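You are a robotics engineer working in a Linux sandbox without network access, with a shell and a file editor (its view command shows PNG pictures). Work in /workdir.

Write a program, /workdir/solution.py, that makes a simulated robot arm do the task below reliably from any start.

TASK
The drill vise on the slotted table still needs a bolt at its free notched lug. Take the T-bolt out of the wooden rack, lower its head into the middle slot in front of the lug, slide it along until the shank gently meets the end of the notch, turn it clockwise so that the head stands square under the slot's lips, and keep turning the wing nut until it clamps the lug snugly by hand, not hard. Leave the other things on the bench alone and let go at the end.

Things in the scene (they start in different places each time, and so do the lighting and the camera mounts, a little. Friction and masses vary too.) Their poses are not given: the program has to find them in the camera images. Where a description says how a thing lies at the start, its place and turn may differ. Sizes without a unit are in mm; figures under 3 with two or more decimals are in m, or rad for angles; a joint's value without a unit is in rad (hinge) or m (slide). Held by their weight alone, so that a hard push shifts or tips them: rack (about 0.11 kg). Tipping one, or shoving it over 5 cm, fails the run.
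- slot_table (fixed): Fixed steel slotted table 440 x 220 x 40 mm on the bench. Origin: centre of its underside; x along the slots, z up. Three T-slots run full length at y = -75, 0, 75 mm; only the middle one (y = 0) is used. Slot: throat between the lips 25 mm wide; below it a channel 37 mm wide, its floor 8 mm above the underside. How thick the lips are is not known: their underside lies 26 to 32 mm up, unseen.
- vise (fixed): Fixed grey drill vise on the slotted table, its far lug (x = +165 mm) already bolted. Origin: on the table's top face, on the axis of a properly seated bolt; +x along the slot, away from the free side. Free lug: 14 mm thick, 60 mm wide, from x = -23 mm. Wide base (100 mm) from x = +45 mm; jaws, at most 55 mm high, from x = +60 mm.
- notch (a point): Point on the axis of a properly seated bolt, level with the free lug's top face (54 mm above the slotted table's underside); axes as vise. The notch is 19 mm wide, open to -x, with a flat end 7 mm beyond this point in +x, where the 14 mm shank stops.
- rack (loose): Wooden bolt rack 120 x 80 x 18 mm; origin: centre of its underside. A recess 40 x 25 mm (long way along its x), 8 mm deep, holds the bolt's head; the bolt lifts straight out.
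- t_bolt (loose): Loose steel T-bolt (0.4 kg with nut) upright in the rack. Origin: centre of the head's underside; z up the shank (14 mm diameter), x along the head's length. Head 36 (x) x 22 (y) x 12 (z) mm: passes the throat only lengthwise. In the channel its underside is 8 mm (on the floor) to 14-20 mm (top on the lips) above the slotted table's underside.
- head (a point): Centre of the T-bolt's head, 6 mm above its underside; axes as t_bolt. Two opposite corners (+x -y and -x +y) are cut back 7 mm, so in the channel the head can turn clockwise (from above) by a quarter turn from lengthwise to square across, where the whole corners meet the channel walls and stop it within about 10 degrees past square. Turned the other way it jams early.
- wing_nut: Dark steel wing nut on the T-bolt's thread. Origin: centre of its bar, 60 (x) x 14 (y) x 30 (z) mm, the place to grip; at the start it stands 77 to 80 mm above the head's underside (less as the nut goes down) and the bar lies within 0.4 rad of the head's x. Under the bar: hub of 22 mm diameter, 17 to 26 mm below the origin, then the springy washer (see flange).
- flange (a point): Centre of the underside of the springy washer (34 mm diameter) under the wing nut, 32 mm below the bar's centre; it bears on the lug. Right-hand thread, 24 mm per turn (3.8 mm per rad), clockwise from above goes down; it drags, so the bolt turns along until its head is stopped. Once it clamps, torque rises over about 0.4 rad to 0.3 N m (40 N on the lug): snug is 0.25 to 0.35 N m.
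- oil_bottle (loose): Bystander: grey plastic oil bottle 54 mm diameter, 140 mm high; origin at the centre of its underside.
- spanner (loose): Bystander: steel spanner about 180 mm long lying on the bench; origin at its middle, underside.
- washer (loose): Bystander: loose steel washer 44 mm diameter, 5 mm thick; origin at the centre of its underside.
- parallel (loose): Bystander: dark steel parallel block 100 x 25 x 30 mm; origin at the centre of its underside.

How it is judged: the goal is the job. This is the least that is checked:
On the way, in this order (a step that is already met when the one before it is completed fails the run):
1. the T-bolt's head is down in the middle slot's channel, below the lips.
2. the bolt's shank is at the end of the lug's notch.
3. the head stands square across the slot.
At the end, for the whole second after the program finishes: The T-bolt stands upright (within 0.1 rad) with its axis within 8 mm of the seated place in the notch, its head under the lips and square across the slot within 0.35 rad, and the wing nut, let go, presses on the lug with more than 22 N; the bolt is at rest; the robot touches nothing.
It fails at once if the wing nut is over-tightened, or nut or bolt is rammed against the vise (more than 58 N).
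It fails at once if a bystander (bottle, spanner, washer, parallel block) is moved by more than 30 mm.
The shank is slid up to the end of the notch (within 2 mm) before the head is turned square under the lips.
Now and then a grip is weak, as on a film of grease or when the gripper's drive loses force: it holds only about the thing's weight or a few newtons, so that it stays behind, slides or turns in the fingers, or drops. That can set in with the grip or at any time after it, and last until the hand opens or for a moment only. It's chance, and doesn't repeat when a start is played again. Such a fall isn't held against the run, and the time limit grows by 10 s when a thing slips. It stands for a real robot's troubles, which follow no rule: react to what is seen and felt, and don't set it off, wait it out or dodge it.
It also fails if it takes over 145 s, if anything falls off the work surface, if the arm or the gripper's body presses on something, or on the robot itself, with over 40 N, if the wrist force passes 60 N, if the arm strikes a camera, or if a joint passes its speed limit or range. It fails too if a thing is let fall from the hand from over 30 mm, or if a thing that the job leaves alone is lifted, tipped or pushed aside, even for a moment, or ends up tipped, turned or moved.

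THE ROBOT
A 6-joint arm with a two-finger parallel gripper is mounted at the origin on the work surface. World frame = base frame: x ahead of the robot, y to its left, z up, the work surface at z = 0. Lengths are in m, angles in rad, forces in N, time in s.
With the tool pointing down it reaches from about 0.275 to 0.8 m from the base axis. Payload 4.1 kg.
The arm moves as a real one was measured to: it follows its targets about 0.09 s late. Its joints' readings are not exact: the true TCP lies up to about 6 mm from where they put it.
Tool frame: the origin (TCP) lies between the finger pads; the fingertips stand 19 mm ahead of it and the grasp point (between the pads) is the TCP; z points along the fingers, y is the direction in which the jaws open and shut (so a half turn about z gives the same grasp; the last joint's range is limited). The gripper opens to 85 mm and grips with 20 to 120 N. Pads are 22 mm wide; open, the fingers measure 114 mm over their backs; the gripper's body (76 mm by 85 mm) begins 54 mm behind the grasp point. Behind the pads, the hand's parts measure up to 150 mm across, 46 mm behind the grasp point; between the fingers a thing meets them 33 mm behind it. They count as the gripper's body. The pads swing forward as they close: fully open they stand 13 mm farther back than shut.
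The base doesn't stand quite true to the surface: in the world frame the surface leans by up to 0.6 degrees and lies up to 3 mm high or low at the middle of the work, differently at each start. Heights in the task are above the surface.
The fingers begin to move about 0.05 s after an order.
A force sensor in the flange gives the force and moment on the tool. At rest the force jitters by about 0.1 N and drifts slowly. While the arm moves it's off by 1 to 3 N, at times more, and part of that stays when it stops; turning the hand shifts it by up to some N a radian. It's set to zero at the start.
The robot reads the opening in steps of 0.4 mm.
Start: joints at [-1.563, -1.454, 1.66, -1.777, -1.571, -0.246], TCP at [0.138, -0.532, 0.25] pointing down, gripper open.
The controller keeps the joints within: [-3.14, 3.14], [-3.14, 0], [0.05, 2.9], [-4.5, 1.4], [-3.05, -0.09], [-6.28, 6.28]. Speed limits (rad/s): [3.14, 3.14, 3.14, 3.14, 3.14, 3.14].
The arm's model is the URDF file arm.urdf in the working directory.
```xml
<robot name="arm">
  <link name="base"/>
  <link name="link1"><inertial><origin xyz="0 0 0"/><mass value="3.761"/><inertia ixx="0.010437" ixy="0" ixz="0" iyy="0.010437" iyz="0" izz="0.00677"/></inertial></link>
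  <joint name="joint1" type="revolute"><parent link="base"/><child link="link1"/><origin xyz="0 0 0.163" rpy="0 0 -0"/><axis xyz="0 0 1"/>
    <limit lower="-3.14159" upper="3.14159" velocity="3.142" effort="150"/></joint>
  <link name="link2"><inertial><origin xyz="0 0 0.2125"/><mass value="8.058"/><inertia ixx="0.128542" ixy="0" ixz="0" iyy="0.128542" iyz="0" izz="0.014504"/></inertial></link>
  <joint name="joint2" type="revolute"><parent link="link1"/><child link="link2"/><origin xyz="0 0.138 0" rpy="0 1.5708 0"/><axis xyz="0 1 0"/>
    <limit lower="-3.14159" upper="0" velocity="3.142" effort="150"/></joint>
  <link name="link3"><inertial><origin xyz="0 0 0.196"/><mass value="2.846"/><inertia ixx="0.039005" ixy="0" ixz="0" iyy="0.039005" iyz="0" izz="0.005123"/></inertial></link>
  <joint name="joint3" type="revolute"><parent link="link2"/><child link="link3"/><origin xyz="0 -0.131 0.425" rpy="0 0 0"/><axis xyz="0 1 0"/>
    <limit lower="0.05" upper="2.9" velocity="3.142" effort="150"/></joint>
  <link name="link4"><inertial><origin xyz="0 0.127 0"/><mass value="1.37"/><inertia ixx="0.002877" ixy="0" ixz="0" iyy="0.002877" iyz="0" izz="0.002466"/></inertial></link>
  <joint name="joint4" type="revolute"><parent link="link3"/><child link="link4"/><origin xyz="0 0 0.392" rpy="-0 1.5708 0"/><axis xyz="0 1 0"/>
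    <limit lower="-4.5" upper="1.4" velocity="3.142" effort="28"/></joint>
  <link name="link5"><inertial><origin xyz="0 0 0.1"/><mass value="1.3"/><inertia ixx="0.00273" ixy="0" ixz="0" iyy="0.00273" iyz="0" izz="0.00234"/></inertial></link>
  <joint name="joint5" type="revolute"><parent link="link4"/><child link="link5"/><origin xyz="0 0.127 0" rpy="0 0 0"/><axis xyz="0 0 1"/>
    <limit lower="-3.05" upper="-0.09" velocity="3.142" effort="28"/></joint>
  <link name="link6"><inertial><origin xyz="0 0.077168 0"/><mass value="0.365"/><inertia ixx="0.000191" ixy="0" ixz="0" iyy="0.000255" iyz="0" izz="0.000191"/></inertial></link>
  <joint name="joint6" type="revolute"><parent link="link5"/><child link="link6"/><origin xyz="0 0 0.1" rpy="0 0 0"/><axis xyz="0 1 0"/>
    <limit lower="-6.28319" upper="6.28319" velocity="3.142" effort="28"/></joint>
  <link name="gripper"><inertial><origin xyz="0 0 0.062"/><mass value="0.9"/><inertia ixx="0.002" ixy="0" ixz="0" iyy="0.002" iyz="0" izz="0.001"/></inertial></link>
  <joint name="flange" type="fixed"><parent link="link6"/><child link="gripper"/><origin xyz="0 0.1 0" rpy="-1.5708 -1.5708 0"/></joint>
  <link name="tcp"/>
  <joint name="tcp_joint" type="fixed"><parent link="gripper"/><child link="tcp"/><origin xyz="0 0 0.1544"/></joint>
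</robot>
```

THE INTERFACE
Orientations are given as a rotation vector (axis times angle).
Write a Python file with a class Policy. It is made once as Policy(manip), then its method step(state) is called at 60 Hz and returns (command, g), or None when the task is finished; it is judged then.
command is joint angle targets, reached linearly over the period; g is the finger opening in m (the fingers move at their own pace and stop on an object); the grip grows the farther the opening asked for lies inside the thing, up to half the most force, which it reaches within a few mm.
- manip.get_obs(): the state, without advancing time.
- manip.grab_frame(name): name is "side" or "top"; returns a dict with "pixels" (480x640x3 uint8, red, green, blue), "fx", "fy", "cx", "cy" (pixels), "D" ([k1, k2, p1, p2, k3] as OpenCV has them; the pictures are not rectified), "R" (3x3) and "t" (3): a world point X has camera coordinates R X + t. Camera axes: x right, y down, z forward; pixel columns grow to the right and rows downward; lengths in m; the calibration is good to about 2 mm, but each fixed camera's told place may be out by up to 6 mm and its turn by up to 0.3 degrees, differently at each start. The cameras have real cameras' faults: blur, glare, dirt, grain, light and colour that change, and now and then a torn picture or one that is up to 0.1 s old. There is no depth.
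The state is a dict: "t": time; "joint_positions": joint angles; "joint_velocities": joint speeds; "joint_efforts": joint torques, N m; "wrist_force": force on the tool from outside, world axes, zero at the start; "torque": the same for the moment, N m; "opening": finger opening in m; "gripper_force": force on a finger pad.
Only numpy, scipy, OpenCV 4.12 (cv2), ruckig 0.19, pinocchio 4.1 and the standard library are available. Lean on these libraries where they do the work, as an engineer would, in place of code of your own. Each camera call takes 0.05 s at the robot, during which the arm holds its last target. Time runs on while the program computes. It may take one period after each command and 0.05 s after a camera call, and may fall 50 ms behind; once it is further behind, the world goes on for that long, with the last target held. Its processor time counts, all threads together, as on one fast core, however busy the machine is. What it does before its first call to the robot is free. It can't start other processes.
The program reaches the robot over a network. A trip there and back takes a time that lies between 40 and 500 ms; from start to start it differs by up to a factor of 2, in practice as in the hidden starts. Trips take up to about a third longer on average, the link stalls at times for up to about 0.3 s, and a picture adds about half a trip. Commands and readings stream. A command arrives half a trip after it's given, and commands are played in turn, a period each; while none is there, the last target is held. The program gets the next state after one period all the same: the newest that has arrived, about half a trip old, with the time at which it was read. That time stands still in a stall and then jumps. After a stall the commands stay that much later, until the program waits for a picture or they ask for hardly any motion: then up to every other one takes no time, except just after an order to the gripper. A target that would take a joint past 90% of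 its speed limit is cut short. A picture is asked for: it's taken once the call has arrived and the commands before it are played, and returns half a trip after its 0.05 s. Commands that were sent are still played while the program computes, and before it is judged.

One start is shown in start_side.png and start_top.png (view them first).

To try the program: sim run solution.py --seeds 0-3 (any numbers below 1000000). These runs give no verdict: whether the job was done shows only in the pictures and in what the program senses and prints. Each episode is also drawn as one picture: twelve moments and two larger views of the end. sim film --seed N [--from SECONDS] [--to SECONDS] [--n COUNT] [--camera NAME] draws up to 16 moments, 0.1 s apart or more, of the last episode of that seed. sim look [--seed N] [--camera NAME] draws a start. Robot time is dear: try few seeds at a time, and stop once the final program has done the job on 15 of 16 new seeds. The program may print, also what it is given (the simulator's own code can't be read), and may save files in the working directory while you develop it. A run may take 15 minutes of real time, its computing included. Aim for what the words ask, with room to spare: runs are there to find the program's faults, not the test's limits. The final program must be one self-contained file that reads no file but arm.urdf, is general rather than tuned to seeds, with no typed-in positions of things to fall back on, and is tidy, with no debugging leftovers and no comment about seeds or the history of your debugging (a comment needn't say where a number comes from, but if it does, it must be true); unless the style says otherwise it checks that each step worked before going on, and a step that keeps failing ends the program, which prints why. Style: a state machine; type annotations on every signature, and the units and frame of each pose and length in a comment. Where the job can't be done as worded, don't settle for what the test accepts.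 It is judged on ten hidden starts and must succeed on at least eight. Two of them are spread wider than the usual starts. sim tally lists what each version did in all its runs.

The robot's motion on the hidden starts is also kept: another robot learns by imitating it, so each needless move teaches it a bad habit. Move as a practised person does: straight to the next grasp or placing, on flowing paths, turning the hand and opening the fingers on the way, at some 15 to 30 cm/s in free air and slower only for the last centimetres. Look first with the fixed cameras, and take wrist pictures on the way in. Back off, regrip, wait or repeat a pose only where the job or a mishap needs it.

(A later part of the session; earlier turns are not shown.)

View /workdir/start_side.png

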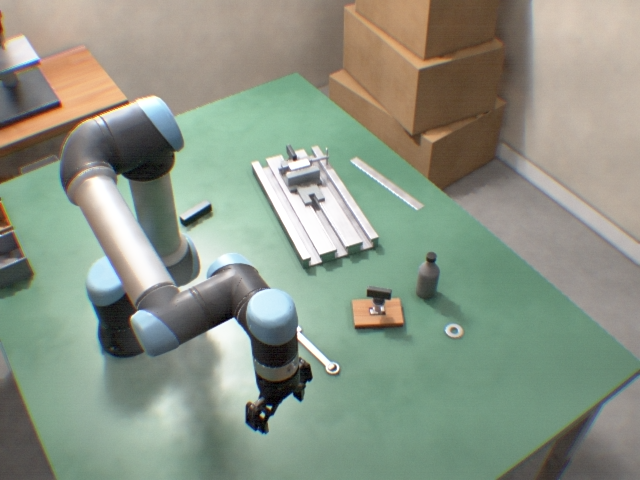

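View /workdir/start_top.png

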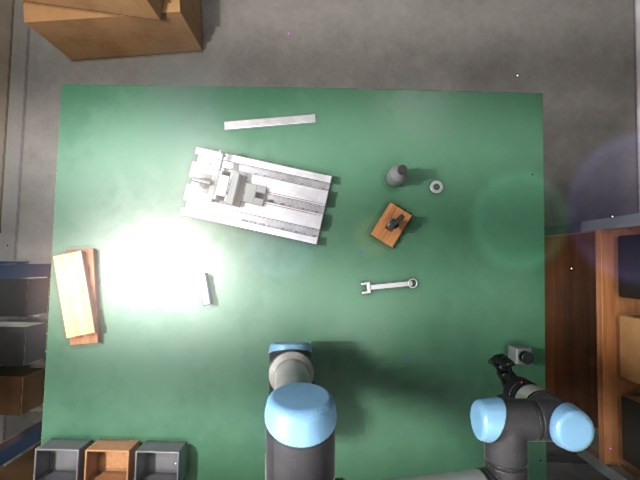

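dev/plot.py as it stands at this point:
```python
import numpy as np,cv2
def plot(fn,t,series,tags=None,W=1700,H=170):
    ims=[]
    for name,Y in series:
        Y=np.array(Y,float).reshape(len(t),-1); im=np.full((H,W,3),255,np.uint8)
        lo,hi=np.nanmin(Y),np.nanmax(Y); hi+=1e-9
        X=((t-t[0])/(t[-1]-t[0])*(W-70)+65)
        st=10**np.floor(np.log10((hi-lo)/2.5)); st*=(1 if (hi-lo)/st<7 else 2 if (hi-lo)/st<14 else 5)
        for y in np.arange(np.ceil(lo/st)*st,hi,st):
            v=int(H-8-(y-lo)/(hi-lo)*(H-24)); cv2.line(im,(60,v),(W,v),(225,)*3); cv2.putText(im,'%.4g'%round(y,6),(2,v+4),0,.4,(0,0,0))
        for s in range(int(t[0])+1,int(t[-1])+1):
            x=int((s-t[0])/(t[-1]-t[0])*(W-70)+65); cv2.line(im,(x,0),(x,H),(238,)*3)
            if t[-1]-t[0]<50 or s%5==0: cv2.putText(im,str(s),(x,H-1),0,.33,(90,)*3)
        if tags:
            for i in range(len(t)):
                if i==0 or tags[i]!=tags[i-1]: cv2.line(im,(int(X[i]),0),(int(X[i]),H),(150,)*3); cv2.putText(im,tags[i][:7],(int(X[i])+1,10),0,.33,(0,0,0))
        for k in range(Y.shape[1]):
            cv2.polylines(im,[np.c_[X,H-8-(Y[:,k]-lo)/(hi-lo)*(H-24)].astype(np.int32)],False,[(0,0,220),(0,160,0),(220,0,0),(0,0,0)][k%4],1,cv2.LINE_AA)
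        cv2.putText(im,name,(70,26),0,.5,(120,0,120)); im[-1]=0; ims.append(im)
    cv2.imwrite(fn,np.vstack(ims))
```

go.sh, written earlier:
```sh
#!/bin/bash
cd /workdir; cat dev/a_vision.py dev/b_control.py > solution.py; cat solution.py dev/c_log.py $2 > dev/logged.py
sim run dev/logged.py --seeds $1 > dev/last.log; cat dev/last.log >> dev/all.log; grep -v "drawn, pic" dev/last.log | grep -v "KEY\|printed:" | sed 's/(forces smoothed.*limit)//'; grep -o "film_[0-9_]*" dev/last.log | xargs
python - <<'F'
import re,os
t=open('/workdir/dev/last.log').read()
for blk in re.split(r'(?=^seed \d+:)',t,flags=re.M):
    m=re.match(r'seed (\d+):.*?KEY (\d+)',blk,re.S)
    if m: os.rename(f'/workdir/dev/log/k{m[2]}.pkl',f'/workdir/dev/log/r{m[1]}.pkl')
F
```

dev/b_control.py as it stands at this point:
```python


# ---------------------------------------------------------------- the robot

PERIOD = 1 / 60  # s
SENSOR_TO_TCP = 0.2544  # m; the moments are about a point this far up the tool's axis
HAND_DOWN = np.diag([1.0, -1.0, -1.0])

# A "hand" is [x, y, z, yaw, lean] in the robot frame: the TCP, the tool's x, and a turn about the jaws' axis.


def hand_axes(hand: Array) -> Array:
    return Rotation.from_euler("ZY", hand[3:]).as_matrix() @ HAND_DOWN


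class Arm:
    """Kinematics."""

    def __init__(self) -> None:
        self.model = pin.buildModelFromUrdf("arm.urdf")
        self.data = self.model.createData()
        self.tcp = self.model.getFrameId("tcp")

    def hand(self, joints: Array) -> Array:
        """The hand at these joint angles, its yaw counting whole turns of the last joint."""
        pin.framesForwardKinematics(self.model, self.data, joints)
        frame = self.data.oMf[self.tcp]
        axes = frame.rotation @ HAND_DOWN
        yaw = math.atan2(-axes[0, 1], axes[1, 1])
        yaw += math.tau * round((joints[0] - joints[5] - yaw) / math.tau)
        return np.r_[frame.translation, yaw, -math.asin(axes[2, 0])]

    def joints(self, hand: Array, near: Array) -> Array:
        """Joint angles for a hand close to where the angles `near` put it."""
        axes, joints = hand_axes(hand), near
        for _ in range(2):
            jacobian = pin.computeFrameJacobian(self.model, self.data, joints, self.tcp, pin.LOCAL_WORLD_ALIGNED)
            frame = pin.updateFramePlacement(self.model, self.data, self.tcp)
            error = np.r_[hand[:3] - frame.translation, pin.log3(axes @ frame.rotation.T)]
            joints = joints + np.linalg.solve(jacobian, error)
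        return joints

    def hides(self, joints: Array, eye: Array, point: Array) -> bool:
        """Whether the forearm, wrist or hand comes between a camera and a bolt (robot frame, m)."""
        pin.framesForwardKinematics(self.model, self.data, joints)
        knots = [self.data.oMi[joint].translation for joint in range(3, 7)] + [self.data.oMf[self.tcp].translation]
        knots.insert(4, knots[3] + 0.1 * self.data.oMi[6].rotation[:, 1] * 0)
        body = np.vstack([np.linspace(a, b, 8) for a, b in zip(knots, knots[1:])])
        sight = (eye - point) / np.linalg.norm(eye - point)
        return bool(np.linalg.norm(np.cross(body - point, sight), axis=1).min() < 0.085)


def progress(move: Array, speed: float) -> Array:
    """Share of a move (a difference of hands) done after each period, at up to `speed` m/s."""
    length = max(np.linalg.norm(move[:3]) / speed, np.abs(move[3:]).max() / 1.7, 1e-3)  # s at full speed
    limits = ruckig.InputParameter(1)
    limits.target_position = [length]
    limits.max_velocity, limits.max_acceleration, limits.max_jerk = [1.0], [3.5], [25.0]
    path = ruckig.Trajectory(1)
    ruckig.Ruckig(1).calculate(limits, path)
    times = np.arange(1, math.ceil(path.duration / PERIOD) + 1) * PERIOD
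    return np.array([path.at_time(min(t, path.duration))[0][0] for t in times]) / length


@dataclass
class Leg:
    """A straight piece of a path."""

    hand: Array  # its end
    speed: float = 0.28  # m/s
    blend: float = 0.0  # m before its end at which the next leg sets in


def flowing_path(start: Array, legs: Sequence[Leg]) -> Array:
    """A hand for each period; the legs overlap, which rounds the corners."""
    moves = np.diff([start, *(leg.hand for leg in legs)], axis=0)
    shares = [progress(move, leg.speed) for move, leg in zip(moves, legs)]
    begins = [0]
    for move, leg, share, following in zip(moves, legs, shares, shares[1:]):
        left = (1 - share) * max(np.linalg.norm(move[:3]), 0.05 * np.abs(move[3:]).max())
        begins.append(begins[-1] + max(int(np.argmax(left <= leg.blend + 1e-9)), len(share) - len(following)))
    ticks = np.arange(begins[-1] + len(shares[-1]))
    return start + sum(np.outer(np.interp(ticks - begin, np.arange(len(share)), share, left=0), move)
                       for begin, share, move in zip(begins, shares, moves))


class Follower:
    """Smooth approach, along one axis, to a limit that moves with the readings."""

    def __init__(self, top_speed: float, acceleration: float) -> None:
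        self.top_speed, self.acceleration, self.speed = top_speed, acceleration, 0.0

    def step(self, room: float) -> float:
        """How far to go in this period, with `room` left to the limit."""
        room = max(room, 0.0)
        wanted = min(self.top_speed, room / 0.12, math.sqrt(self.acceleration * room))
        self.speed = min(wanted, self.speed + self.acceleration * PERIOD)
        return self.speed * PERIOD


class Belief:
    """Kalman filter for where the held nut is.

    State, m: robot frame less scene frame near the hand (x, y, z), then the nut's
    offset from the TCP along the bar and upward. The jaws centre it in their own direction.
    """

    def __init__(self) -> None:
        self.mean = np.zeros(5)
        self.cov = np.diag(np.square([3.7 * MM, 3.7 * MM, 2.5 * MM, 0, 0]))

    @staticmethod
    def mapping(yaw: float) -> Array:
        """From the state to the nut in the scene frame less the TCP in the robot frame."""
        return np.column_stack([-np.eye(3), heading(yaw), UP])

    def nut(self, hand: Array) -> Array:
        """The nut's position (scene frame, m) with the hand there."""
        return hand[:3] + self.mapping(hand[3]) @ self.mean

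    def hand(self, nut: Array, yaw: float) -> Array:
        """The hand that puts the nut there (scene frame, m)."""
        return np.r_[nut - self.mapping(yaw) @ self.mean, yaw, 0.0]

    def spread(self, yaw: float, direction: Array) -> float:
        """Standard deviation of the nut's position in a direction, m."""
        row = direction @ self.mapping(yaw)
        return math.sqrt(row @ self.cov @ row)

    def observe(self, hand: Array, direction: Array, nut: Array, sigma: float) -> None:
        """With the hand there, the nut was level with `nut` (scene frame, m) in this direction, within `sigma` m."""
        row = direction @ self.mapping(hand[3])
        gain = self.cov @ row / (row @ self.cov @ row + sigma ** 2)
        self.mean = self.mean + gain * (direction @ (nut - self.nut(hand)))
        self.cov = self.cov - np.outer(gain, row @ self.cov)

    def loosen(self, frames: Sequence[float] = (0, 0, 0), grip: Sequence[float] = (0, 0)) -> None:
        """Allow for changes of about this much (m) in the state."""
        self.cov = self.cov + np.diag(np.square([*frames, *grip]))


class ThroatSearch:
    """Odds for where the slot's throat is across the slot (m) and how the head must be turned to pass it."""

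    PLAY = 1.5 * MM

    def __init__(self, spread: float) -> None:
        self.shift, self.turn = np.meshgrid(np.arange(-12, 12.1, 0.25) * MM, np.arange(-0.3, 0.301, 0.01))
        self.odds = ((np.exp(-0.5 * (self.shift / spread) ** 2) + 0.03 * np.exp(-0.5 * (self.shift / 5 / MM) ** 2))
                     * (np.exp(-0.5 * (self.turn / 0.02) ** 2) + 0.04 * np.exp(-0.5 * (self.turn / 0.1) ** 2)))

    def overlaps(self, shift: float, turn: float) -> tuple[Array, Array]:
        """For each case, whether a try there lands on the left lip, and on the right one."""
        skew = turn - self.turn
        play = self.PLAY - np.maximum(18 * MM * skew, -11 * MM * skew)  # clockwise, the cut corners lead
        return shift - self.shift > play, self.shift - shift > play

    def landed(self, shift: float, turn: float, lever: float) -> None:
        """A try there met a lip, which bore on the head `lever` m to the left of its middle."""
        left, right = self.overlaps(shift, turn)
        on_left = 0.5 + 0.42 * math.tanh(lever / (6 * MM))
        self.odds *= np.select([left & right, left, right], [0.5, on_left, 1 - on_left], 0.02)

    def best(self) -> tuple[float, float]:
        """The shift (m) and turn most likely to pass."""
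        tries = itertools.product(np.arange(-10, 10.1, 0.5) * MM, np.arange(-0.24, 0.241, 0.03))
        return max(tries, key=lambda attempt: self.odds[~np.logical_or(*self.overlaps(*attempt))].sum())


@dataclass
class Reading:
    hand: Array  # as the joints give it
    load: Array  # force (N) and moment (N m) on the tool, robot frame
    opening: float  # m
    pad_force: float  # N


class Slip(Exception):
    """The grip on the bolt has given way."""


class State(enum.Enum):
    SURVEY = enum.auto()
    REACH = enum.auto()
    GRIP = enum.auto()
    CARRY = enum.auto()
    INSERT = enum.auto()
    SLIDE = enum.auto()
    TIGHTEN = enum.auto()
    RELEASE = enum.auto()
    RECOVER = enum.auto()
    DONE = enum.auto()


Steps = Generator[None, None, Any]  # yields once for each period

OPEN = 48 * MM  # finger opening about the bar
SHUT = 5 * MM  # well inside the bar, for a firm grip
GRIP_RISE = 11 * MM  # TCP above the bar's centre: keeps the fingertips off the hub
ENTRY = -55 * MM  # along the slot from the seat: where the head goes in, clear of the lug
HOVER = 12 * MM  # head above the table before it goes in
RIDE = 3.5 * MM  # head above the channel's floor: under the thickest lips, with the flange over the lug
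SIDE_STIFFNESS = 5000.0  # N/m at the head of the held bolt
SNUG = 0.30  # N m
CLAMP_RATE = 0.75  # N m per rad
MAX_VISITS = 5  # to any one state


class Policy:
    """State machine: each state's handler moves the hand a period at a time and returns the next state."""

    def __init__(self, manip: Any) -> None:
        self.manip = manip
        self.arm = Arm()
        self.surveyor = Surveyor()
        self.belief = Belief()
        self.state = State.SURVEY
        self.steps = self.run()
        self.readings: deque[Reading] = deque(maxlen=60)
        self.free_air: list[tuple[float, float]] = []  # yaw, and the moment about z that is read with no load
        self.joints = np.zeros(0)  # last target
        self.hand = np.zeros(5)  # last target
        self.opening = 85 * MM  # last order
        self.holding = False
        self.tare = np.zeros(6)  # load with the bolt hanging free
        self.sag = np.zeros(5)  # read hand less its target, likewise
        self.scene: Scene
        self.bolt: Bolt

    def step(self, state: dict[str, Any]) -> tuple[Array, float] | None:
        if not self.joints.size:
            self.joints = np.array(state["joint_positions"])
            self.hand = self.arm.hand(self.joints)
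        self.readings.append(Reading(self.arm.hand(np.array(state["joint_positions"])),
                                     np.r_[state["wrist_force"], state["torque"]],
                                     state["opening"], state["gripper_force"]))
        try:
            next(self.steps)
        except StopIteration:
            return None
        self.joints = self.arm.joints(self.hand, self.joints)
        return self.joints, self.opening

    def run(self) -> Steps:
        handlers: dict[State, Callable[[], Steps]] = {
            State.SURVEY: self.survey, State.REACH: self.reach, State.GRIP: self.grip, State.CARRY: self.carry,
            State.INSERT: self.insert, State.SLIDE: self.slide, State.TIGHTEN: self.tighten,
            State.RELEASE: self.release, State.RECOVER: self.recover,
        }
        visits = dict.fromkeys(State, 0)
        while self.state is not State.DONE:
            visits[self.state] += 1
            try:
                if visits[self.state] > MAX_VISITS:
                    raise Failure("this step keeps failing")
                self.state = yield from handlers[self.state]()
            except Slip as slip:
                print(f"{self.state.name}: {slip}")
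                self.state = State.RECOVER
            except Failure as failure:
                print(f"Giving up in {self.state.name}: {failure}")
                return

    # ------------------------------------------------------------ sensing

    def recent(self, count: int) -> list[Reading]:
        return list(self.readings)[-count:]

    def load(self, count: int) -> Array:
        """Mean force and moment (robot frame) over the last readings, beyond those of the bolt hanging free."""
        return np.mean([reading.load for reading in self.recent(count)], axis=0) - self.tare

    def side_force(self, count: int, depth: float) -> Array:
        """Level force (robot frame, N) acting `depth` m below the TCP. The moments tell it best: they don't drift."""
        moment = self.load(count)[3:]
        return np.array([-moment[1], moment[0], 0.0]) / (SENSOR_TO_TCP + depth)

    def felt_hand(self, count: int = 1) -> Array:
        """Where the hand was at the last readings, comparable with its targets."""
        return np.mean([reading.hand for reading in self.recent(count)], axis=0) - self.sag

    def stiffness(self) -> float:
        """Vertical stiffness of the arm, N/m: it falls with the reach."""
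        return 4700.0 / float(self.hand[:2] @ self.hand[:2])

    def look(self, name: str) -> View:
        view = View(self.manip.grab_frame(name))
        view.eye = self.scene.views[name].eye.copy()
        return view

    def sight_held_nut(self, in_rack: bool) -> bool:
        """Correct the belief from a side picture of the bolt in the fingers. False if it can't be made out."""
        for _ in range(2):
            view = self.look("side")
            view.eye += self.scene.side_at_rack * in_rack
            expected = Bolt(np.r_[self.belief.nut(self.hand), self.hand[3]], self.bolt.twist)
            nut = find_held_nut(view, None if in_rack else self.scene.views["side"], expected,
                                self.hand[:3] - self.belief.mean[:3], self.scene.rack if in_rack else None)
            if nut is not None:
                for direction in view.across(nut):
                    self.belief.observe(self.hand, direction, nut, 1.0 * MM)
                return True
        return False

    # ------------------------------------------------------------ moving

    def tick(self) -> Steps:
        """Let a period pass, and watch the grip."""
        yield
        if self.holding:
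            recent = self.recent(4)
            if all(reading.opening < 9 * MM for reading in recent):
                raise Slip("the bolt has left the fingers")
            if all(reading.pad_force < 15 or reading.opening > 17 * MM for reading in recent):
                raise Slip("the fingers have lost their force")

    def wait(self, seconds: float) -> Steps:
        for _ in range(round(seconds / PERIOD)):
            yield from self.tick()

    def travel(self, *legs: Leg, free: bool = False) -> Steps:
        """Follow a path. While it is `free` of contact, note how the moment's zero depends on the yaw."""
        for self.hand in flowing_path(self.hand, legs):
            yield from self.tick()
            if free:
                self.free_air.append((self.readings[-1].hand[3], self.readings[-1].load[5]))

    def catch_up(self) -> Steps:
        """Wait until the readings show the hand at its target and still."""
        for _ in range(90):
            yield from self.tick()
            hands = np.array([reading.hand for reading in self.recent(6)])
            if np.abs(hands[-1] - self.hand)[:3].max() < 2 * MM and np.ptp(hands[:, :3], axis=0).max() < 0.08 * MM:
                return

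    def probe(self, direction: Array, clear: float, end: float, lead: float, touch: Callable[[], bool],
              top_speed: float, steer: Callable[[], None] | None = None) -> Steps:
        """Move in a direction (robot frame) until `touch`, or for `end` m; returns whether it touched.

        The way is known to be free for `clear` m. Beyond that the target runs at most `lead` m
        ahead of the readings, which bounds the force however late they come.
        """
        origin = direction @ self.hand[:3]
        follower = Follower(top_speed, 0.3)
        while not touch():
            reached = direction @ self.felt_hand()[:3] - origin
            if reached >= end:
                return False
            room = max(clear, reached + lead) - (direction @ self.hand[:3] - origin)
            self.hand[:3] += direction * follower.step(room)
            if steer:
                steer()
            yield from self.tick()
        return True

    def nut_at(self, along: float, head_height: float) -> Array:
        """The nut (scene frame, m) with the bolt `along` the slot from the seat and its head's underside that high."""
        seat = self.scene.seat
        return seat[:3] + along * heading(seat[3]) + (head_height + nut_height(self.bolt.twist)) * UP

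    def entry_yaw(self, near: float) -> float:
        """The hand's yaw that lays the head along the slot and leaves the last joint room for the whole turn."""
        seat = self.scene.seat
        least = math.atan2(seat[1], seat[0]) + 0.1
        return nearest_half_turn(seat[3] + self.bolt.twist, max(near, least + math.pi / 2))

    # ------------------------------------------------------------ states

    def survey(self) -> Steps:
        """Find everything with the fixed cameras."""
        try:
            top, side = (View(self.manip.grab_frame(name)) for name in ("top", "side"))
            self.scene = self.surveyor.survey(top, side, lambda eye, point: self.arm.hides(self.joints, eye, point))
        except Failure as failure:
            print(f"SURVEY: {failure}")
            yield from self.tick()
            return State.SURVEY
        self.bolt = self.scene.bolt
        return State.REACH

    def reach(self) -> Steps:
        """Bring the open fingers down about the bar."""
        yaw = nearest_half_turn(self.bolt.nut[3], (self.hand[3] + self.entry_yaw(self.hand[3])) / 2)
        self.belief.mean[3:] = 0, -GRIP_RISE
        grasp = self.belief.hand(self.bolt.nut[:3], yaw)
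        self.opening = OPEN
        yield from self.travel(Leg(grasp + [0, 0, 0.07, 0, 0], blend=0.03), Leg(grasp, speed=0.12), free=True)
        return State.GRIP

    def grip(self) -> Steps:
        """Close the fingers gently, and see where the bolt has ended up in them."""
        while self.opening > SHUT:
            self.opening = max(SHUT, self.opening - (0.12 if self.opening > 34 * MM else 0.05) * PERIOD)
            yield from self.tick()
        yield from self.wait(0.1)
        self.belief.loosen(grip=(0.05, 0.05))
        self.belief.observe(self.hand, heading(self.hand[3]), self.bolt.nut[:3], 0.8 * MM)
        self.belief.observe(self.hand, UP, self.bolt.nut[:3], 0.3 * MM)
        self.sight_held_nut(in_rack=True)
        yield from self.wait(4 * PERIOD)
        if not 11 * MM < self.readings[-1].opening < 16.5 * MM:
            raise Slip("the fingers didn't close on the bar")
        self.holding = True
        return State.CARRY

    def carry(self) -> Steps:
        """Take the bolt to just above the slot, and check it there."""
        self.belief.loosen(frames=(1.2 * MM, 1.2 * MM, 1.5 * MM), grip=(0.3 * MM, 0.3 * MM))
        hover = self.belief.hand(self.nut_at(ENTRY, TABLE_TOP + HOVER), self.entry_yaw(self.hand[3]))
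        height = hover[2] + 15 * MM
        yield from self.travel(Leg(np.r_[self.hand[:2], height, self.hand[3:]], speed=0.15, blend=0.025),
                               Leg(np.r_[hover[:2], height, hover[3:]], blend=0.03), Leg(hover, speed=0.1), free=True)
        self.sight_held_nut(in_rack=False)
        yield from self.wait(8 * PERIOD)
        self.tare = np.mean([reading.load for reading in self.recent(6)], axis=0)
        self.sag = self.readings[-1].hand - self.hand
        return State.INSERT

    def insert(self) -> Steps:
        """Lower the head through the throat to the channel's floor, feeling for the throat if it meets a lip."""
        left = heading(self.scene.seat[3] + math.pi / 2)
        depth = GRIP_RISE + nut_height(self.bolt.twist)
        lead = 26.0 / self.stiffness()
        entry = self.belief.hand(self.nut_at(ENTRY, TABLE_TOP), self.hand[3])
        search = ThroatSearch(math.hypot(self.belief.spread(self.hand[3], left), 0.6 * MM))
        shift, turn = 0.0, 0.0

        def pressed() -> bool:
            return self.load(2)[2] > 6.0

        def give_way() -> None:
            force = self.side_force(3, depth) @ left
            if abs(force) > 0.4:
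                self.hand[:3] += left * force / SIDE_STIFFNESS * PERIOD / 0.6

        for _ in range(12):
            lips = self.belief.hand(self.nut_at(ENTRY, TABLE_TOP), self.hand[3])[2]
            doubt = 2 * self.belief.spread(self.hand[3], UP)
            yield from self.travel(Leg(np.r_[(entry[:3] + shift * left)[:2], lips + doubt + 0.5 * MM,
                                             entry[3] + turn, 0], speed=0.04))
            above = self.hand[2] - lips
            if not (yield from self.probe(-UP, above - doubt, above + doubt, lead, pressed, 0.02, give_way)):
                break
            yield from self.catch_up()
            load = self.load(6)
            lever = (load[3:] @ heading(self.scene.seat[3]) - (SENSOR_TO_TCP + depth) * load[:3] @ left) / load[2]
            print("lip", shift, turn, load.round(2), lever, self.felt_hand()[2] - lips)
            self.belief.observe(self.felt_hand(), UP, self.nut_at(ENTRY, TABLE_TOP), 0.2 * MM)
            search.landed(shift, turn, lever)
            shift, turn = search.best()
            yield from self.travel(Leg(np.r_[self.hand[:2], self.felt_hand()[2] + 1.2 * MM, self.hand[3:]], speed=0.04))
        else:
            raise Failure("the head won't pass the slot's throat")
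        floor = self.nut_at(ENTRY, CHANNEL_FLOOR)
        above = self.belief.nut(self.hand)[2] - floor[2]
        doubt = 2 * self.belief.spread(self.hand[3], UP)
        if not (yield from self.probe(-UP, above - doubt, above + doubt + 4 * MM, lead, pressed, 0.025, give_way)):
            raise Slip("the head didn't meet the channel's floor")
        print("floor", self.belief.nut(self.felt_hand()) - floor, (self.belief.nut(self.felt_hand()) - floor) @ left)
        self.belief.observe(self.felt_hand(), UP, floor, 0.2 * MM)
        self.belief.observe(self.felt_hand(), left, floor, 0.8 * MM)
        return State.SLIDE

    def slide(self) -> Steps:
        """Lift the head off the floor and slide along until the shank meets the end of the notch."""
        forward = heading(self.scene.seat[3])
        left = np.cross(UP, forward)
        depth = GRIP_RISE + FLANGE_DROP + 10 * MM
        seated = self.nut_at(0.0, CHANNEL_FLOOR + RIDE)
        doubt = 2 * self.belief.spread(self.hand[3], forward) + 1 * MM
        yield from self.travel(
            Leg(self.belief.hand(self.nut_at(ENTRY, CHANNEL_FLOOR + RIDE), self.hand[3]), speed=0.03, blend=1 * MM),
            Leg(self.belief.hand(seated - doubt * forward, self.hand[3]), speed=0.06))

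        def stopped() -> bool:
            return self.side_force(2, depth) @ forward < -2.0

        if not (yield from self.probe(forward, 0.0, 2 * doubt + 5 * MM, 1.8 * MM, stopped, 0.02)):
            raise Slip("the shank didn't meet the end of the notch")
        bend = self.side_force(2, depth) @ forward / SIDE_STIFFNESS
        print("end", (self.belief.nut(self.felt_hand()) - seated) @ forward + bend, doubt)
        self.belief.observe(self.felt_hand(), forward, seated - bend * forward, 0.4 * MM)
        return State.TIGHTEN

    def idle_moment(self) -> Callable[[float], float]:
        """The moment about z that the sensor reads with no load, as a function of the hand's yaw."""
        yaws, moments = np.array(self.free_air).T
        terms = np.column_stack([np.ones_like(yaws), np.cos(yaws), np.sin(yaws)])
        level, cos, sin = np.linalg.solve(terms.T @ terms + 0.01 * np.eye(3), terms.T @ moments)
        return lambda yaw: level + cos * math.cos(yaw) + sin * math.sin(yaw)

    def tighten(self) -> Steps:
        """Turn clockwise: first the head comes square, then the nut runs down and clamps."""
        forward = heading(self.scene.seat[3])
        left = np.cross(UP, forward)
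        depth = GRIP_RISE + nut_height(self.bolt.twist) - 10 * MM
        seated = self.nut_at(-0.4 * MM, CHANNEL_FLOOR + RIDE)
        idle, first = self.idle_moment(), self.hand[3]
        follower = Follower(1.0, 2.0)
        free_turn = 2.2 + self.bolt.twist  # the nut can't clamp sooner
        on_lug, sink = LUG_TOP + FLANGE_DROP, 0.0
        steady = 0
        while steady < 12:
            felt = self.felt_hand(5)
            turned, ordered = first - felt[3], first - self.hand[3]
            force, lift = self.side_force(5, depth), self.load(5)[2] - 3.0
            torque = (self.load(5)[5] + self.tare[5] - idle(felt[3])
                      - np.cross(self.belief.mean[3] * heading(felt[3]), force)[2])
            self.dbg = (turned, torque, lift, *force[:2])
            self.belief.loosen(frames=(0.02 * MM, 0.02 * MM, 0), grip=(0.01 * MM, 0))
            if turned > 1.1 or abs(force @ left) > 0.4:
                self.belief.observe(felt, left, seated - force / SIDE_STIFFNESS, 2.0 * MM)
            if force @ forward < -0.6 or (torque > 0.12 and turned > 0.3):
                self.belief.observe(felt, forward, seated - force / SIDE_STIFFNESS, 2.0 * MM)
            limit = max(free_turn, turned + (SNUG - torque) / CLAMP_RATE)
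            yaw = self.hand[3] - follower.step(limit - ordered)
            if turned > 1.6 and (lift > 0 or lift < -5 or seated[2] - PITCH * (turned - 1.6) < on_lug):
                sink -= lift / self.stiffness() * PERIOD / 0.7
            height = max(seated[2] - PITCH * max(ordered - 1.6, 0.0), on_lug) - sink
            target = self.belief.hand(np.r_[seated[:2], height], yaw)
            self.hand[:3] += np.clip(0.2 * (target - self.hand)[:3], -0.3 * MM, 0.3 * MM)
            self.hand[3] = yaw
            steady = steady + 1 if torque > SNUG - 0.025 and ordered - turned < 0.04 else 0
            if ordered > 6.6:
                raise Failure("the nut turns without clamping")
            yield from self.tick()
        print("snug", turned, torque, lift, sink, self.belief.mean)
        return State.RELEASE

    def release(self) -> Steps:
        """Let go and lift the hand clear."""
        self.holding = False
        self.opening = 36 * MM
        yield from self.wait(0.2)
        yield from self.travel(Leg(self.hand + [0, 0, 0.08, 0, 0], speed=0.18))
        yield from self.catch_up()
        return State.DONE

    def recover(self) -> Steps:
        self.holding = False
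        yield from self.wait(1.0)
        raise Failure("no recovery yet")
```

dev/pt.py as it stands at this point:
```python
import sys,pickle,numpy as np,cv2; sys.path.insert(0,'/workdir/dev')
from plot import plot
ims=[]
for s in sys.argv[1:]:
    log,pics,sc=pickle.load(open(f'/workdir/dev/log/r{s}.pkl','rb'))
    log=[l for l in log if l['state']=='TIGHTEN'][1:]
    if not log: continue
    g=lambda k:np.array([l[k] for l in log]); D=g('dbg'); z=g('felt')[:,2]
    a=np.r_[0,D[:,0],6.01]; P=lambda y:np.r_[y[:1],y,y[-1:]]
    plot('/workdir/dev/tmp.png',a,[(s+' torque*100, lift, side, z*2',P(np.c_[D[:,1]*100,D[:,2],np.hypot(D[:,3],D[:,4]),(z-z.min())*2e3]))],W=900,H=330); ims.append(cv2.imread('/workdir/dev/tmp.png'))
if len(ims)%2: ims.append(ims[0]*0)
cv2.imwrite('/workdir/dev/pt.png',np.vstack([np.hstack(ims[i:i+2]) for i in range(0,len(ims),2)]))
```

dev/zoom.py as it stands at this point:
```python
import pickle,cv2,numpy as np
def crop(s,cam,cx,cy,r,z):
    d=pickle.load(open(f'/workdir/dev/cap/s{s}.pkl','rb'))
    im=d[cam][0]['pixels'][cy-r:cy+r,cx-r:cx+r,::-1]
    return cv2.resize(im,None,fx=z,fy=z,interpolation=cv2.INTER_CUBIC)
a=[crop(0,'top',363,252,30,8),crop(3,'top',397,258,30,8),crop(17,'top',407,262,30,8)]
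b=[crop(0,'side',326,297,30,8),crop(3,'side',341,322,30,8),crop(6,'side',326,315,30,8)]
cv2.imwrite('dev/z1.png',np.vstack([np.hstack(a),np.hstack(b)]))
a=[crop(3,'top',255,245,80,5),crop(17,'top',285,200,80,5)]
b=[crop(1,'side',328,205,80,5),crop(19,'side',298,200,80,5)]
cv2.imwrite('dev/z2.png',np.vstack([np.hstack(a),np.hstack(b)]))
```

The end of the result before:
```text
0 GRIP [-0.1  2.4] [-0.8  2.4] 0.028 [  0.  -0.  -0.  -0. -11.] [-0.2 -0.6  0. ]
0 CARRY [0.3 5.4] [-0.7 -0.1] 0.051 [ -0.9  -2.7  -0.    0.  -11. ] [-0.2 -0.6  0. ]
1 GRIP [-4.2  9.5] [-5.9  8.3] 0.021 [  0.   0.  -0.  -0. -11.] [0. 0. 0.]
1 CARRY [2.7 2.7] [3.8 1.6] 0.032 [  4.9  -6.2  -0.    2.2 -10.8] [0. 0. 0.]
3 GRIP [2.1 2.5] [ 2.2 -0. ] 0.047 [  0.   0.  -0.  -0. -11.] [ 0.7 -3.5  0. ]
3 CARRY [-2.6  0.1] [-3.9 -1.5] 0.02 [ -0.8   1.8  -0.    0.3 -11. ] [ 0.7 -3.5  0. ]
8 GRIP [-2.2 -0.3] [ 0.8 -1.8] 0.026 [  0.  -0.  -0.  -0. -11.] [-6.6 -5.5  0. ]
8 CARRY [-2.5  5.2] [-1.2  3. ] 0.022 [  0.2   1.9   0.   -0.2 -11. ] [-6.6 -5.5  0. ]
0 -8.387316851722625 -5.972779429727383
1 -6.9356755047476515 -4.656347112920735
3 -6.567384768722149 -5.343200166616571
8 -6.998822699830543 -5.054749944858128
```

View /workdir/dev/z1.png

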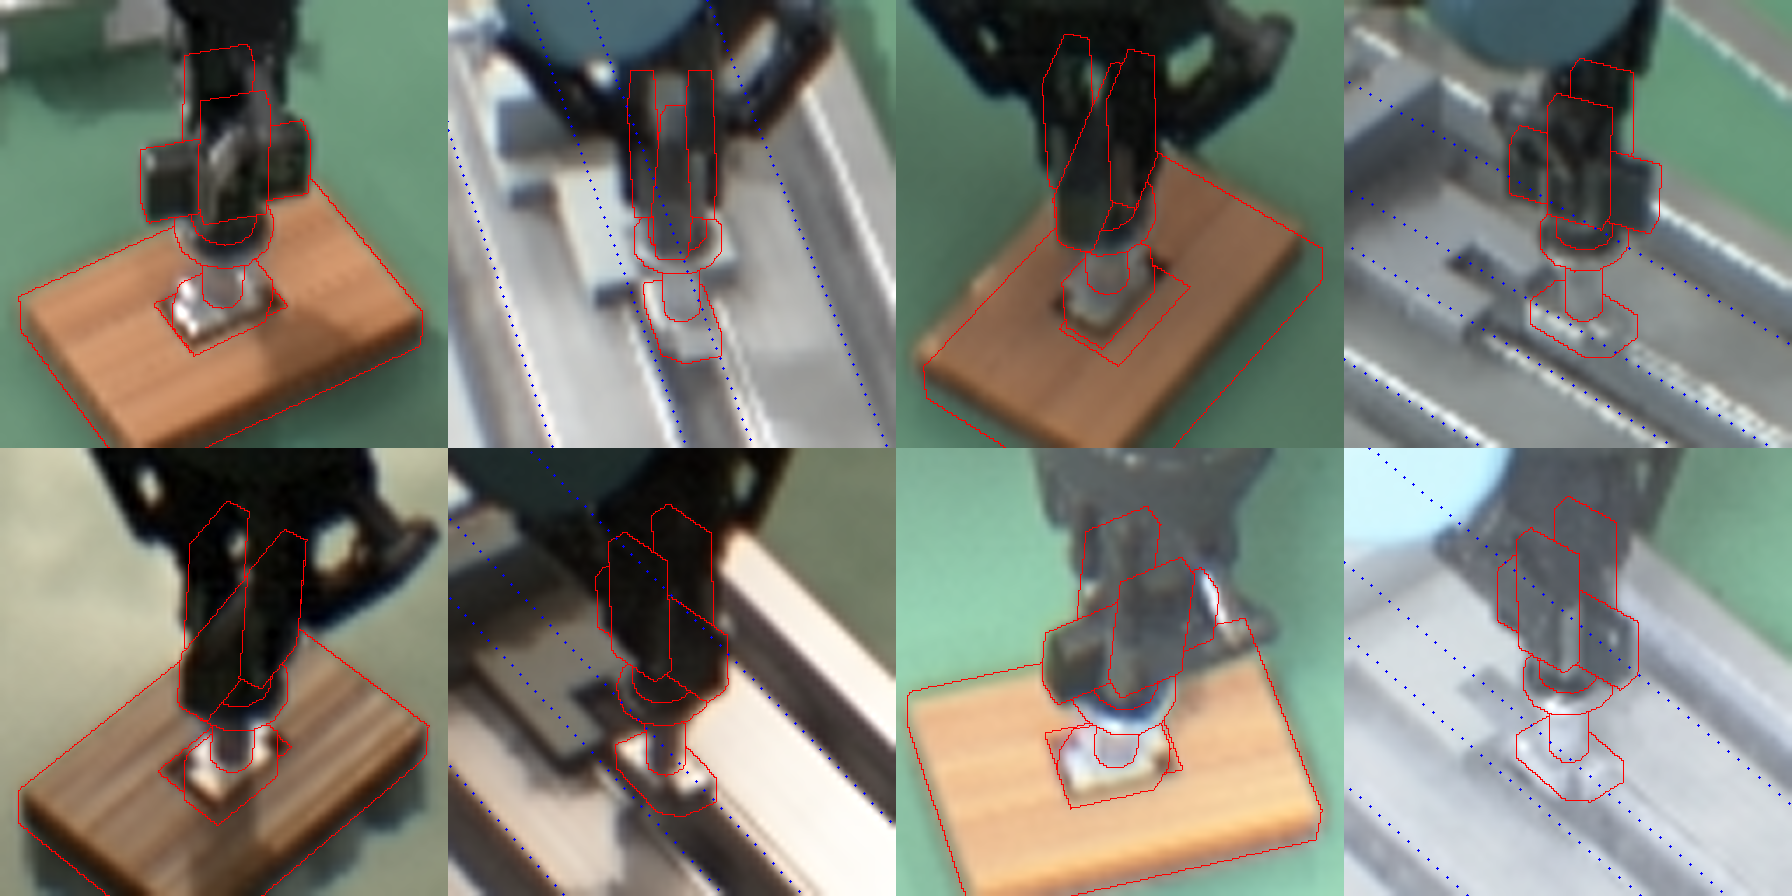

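```bash
cd /workdir; python - <<'E'
s=open('dev/b_control.py').read()
s=s.replace("frames=(1.2 * MM, 1.2 * MM, 1.5 * MM), grip=(0.3 * MM, 0.3 * MM)","frames=(2.5 * MM, 2.5 * MM, 1.3 * MM), grip=(0.5 * MM, 0.3 * MM)")
s=s.replace("""frames=(0.02 * MM, 0.02 * MM, 0), grip=(0.01 * MM, 0))
            if turned > 1.1 or abs(force @ left) > 0.4:
                self.belief.observe(felt, left, seated - force / SIDE_STIFFNESS, 2.0 * MM)
""","""frames=(0.06 * MM, 0.06 * MM, 0), grip=(0.02 * MM, 0))
            if turned > 1.3 or (turned > 0.6 and abs(force @ left) > 0.4):
                play = 18.5 * MM * (1 - math.sin(min(turned + 0.22, math.pi / 2)))  # to the channel's wall
                offset = -force / SIDE_STIFFNESS - math.copysign(play, force @ left) * left
                self.belief.observe(felt, left, seated + offset, 1.2 * MM)
""").replace("free_turn = 2.2 +","free_turn = 2.8 +").replace("SNUG = 0.30 ","SNUG = 0.315 ").replace("CLAMP_RATE = 0.75","CLAMP_RATE = 0.72")
s=s.replace('print("floor", self.belief.nut(self.felt_hand()) - floor, (self.belief.nut(self.felt_hand()) - floor) @ left)','print("floor z, left", ((self.belief.nut(self.felt_hand()) - floor) @ np.c_[UP,left]*1e3).round(1))')
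s=s.replace('print("snug", turned, torque, lift, sink, self.belief.mean)','print("snug", np.round([turned, torque, lift, sink*1e3],3), (self.belief.mean*1e3).round(1))')
s=s.replace('print("lip", shift, turn, load.round(2), lever, self.felt_hand()[2] - lips)','print("lip", np.round([shift*1e3, turn, load[2], lever*1e3, (self.felt_hand()[2] - lips)*1e3],2))')
s=s.replace('print("end", (self.belief.nut(self.felt_hand()) - seated) @ forward + bend, doubt)','print("end", np.round([(self.belief.nut(self.felt_hand()) - seated) @ forward + bend, doubt],4)*1e3)')
open('dev/b_control.py','w').write(s)
E
cat > dev/d_push.py <<'E'
_P2=Policy
class Policy(_P2):
    def release(s):
        s.holding=False; s.opening=.03; yield from s.wait(2.0)
        while s.opening>SHUT: s.opening-=.03/60; yield
        yield from s.wait(1.0)
        while s.load(3)[2]<46 and s.load(3)[2]>-30 and s.hand[2]>.085: s.hand[2]-=.0006/60; yield
        while s.load(3)[2]>5: s.hand[2]+=.0008/60; yield
        return (yield from super().release())
E
dev/go.sh 4-5 dev/d_push.py; python - <<'E'
import sys,pickle,numpy as np,cv2; sys.path.insert(0,'/workdir/dev')
from plot import plot
ims=[]
for s in (4,5):
    log,pics,sc=pickle.load(open(f'/workdir/dev/log/r{s}.pkl','rb'))
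    i=[l['state'] for l in log].index('RELEASE'); log=log[i-120:-110]; g=lambda k:np.array([l[k] for l in log]); z=g('felt')[:,2]
    plot('dev/tmp.png',g('t'),[('Fz',g('wrist_force')[:,2]),('z',((z-z[120])*1e3).clip(-2,1)),('Tz',g('torque')[:,2])]); ims.append(cv2.imread('dev/tmp.png'))
cv2.imwrite('dev/z1.png',np.vstack(ims))
E
python dev/pt.py 4 5
```

View /workdir/dev/z1.png

View /workdir/dev/pt.png

```text
seed 4: ran (56.62 s, 0.72 s of it while the program computed)
  peaks : {'wrist_N': 51.07, 'joint_speed': 0.32}
    floor z, left [ 0.7 -0.1]
    end [2.9 3.8]
    snug [ 4.666  0.327 -3.425  0.874] [  6.9  -1.6  -0.5   7.9 -11. ]
    REACH@0.0 GRIP@4.6 CARRY@6.4 INSERT@9.9 SLIDE@16.1 TIGHTEN@21.5 RELEASE@35.9 DONE@54.8
seed 5: ran (25.06 s, 0.64 s of it while the program computed)
  peaks : {'wrist_N': 14.64, 'joint_speed': 0.28}
    lip [ 0.    0.   10.52 20.66  3.92]
    lip [-2.0000e+00 -3.0000e-02  5.8000e-01 -1.3569e+02 -2.0900e+00]
    floor z, left [ 1.7 -3.2]
    SLIDE: the shank didn't meet the end of the notch
    Giving up in RECOVER: no recovery yet
    REACH@0.0 GRIP@4.2 CARRY@5.9 INSERT@9.1 SLIDE@15.4 RECOVER@22.3
2 run
film_28_4 film_28_5
Traceback (most recent call last):
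  File "<stdin>", line 6, in <module>
ValueError: 'RELEASE' is not in list
```

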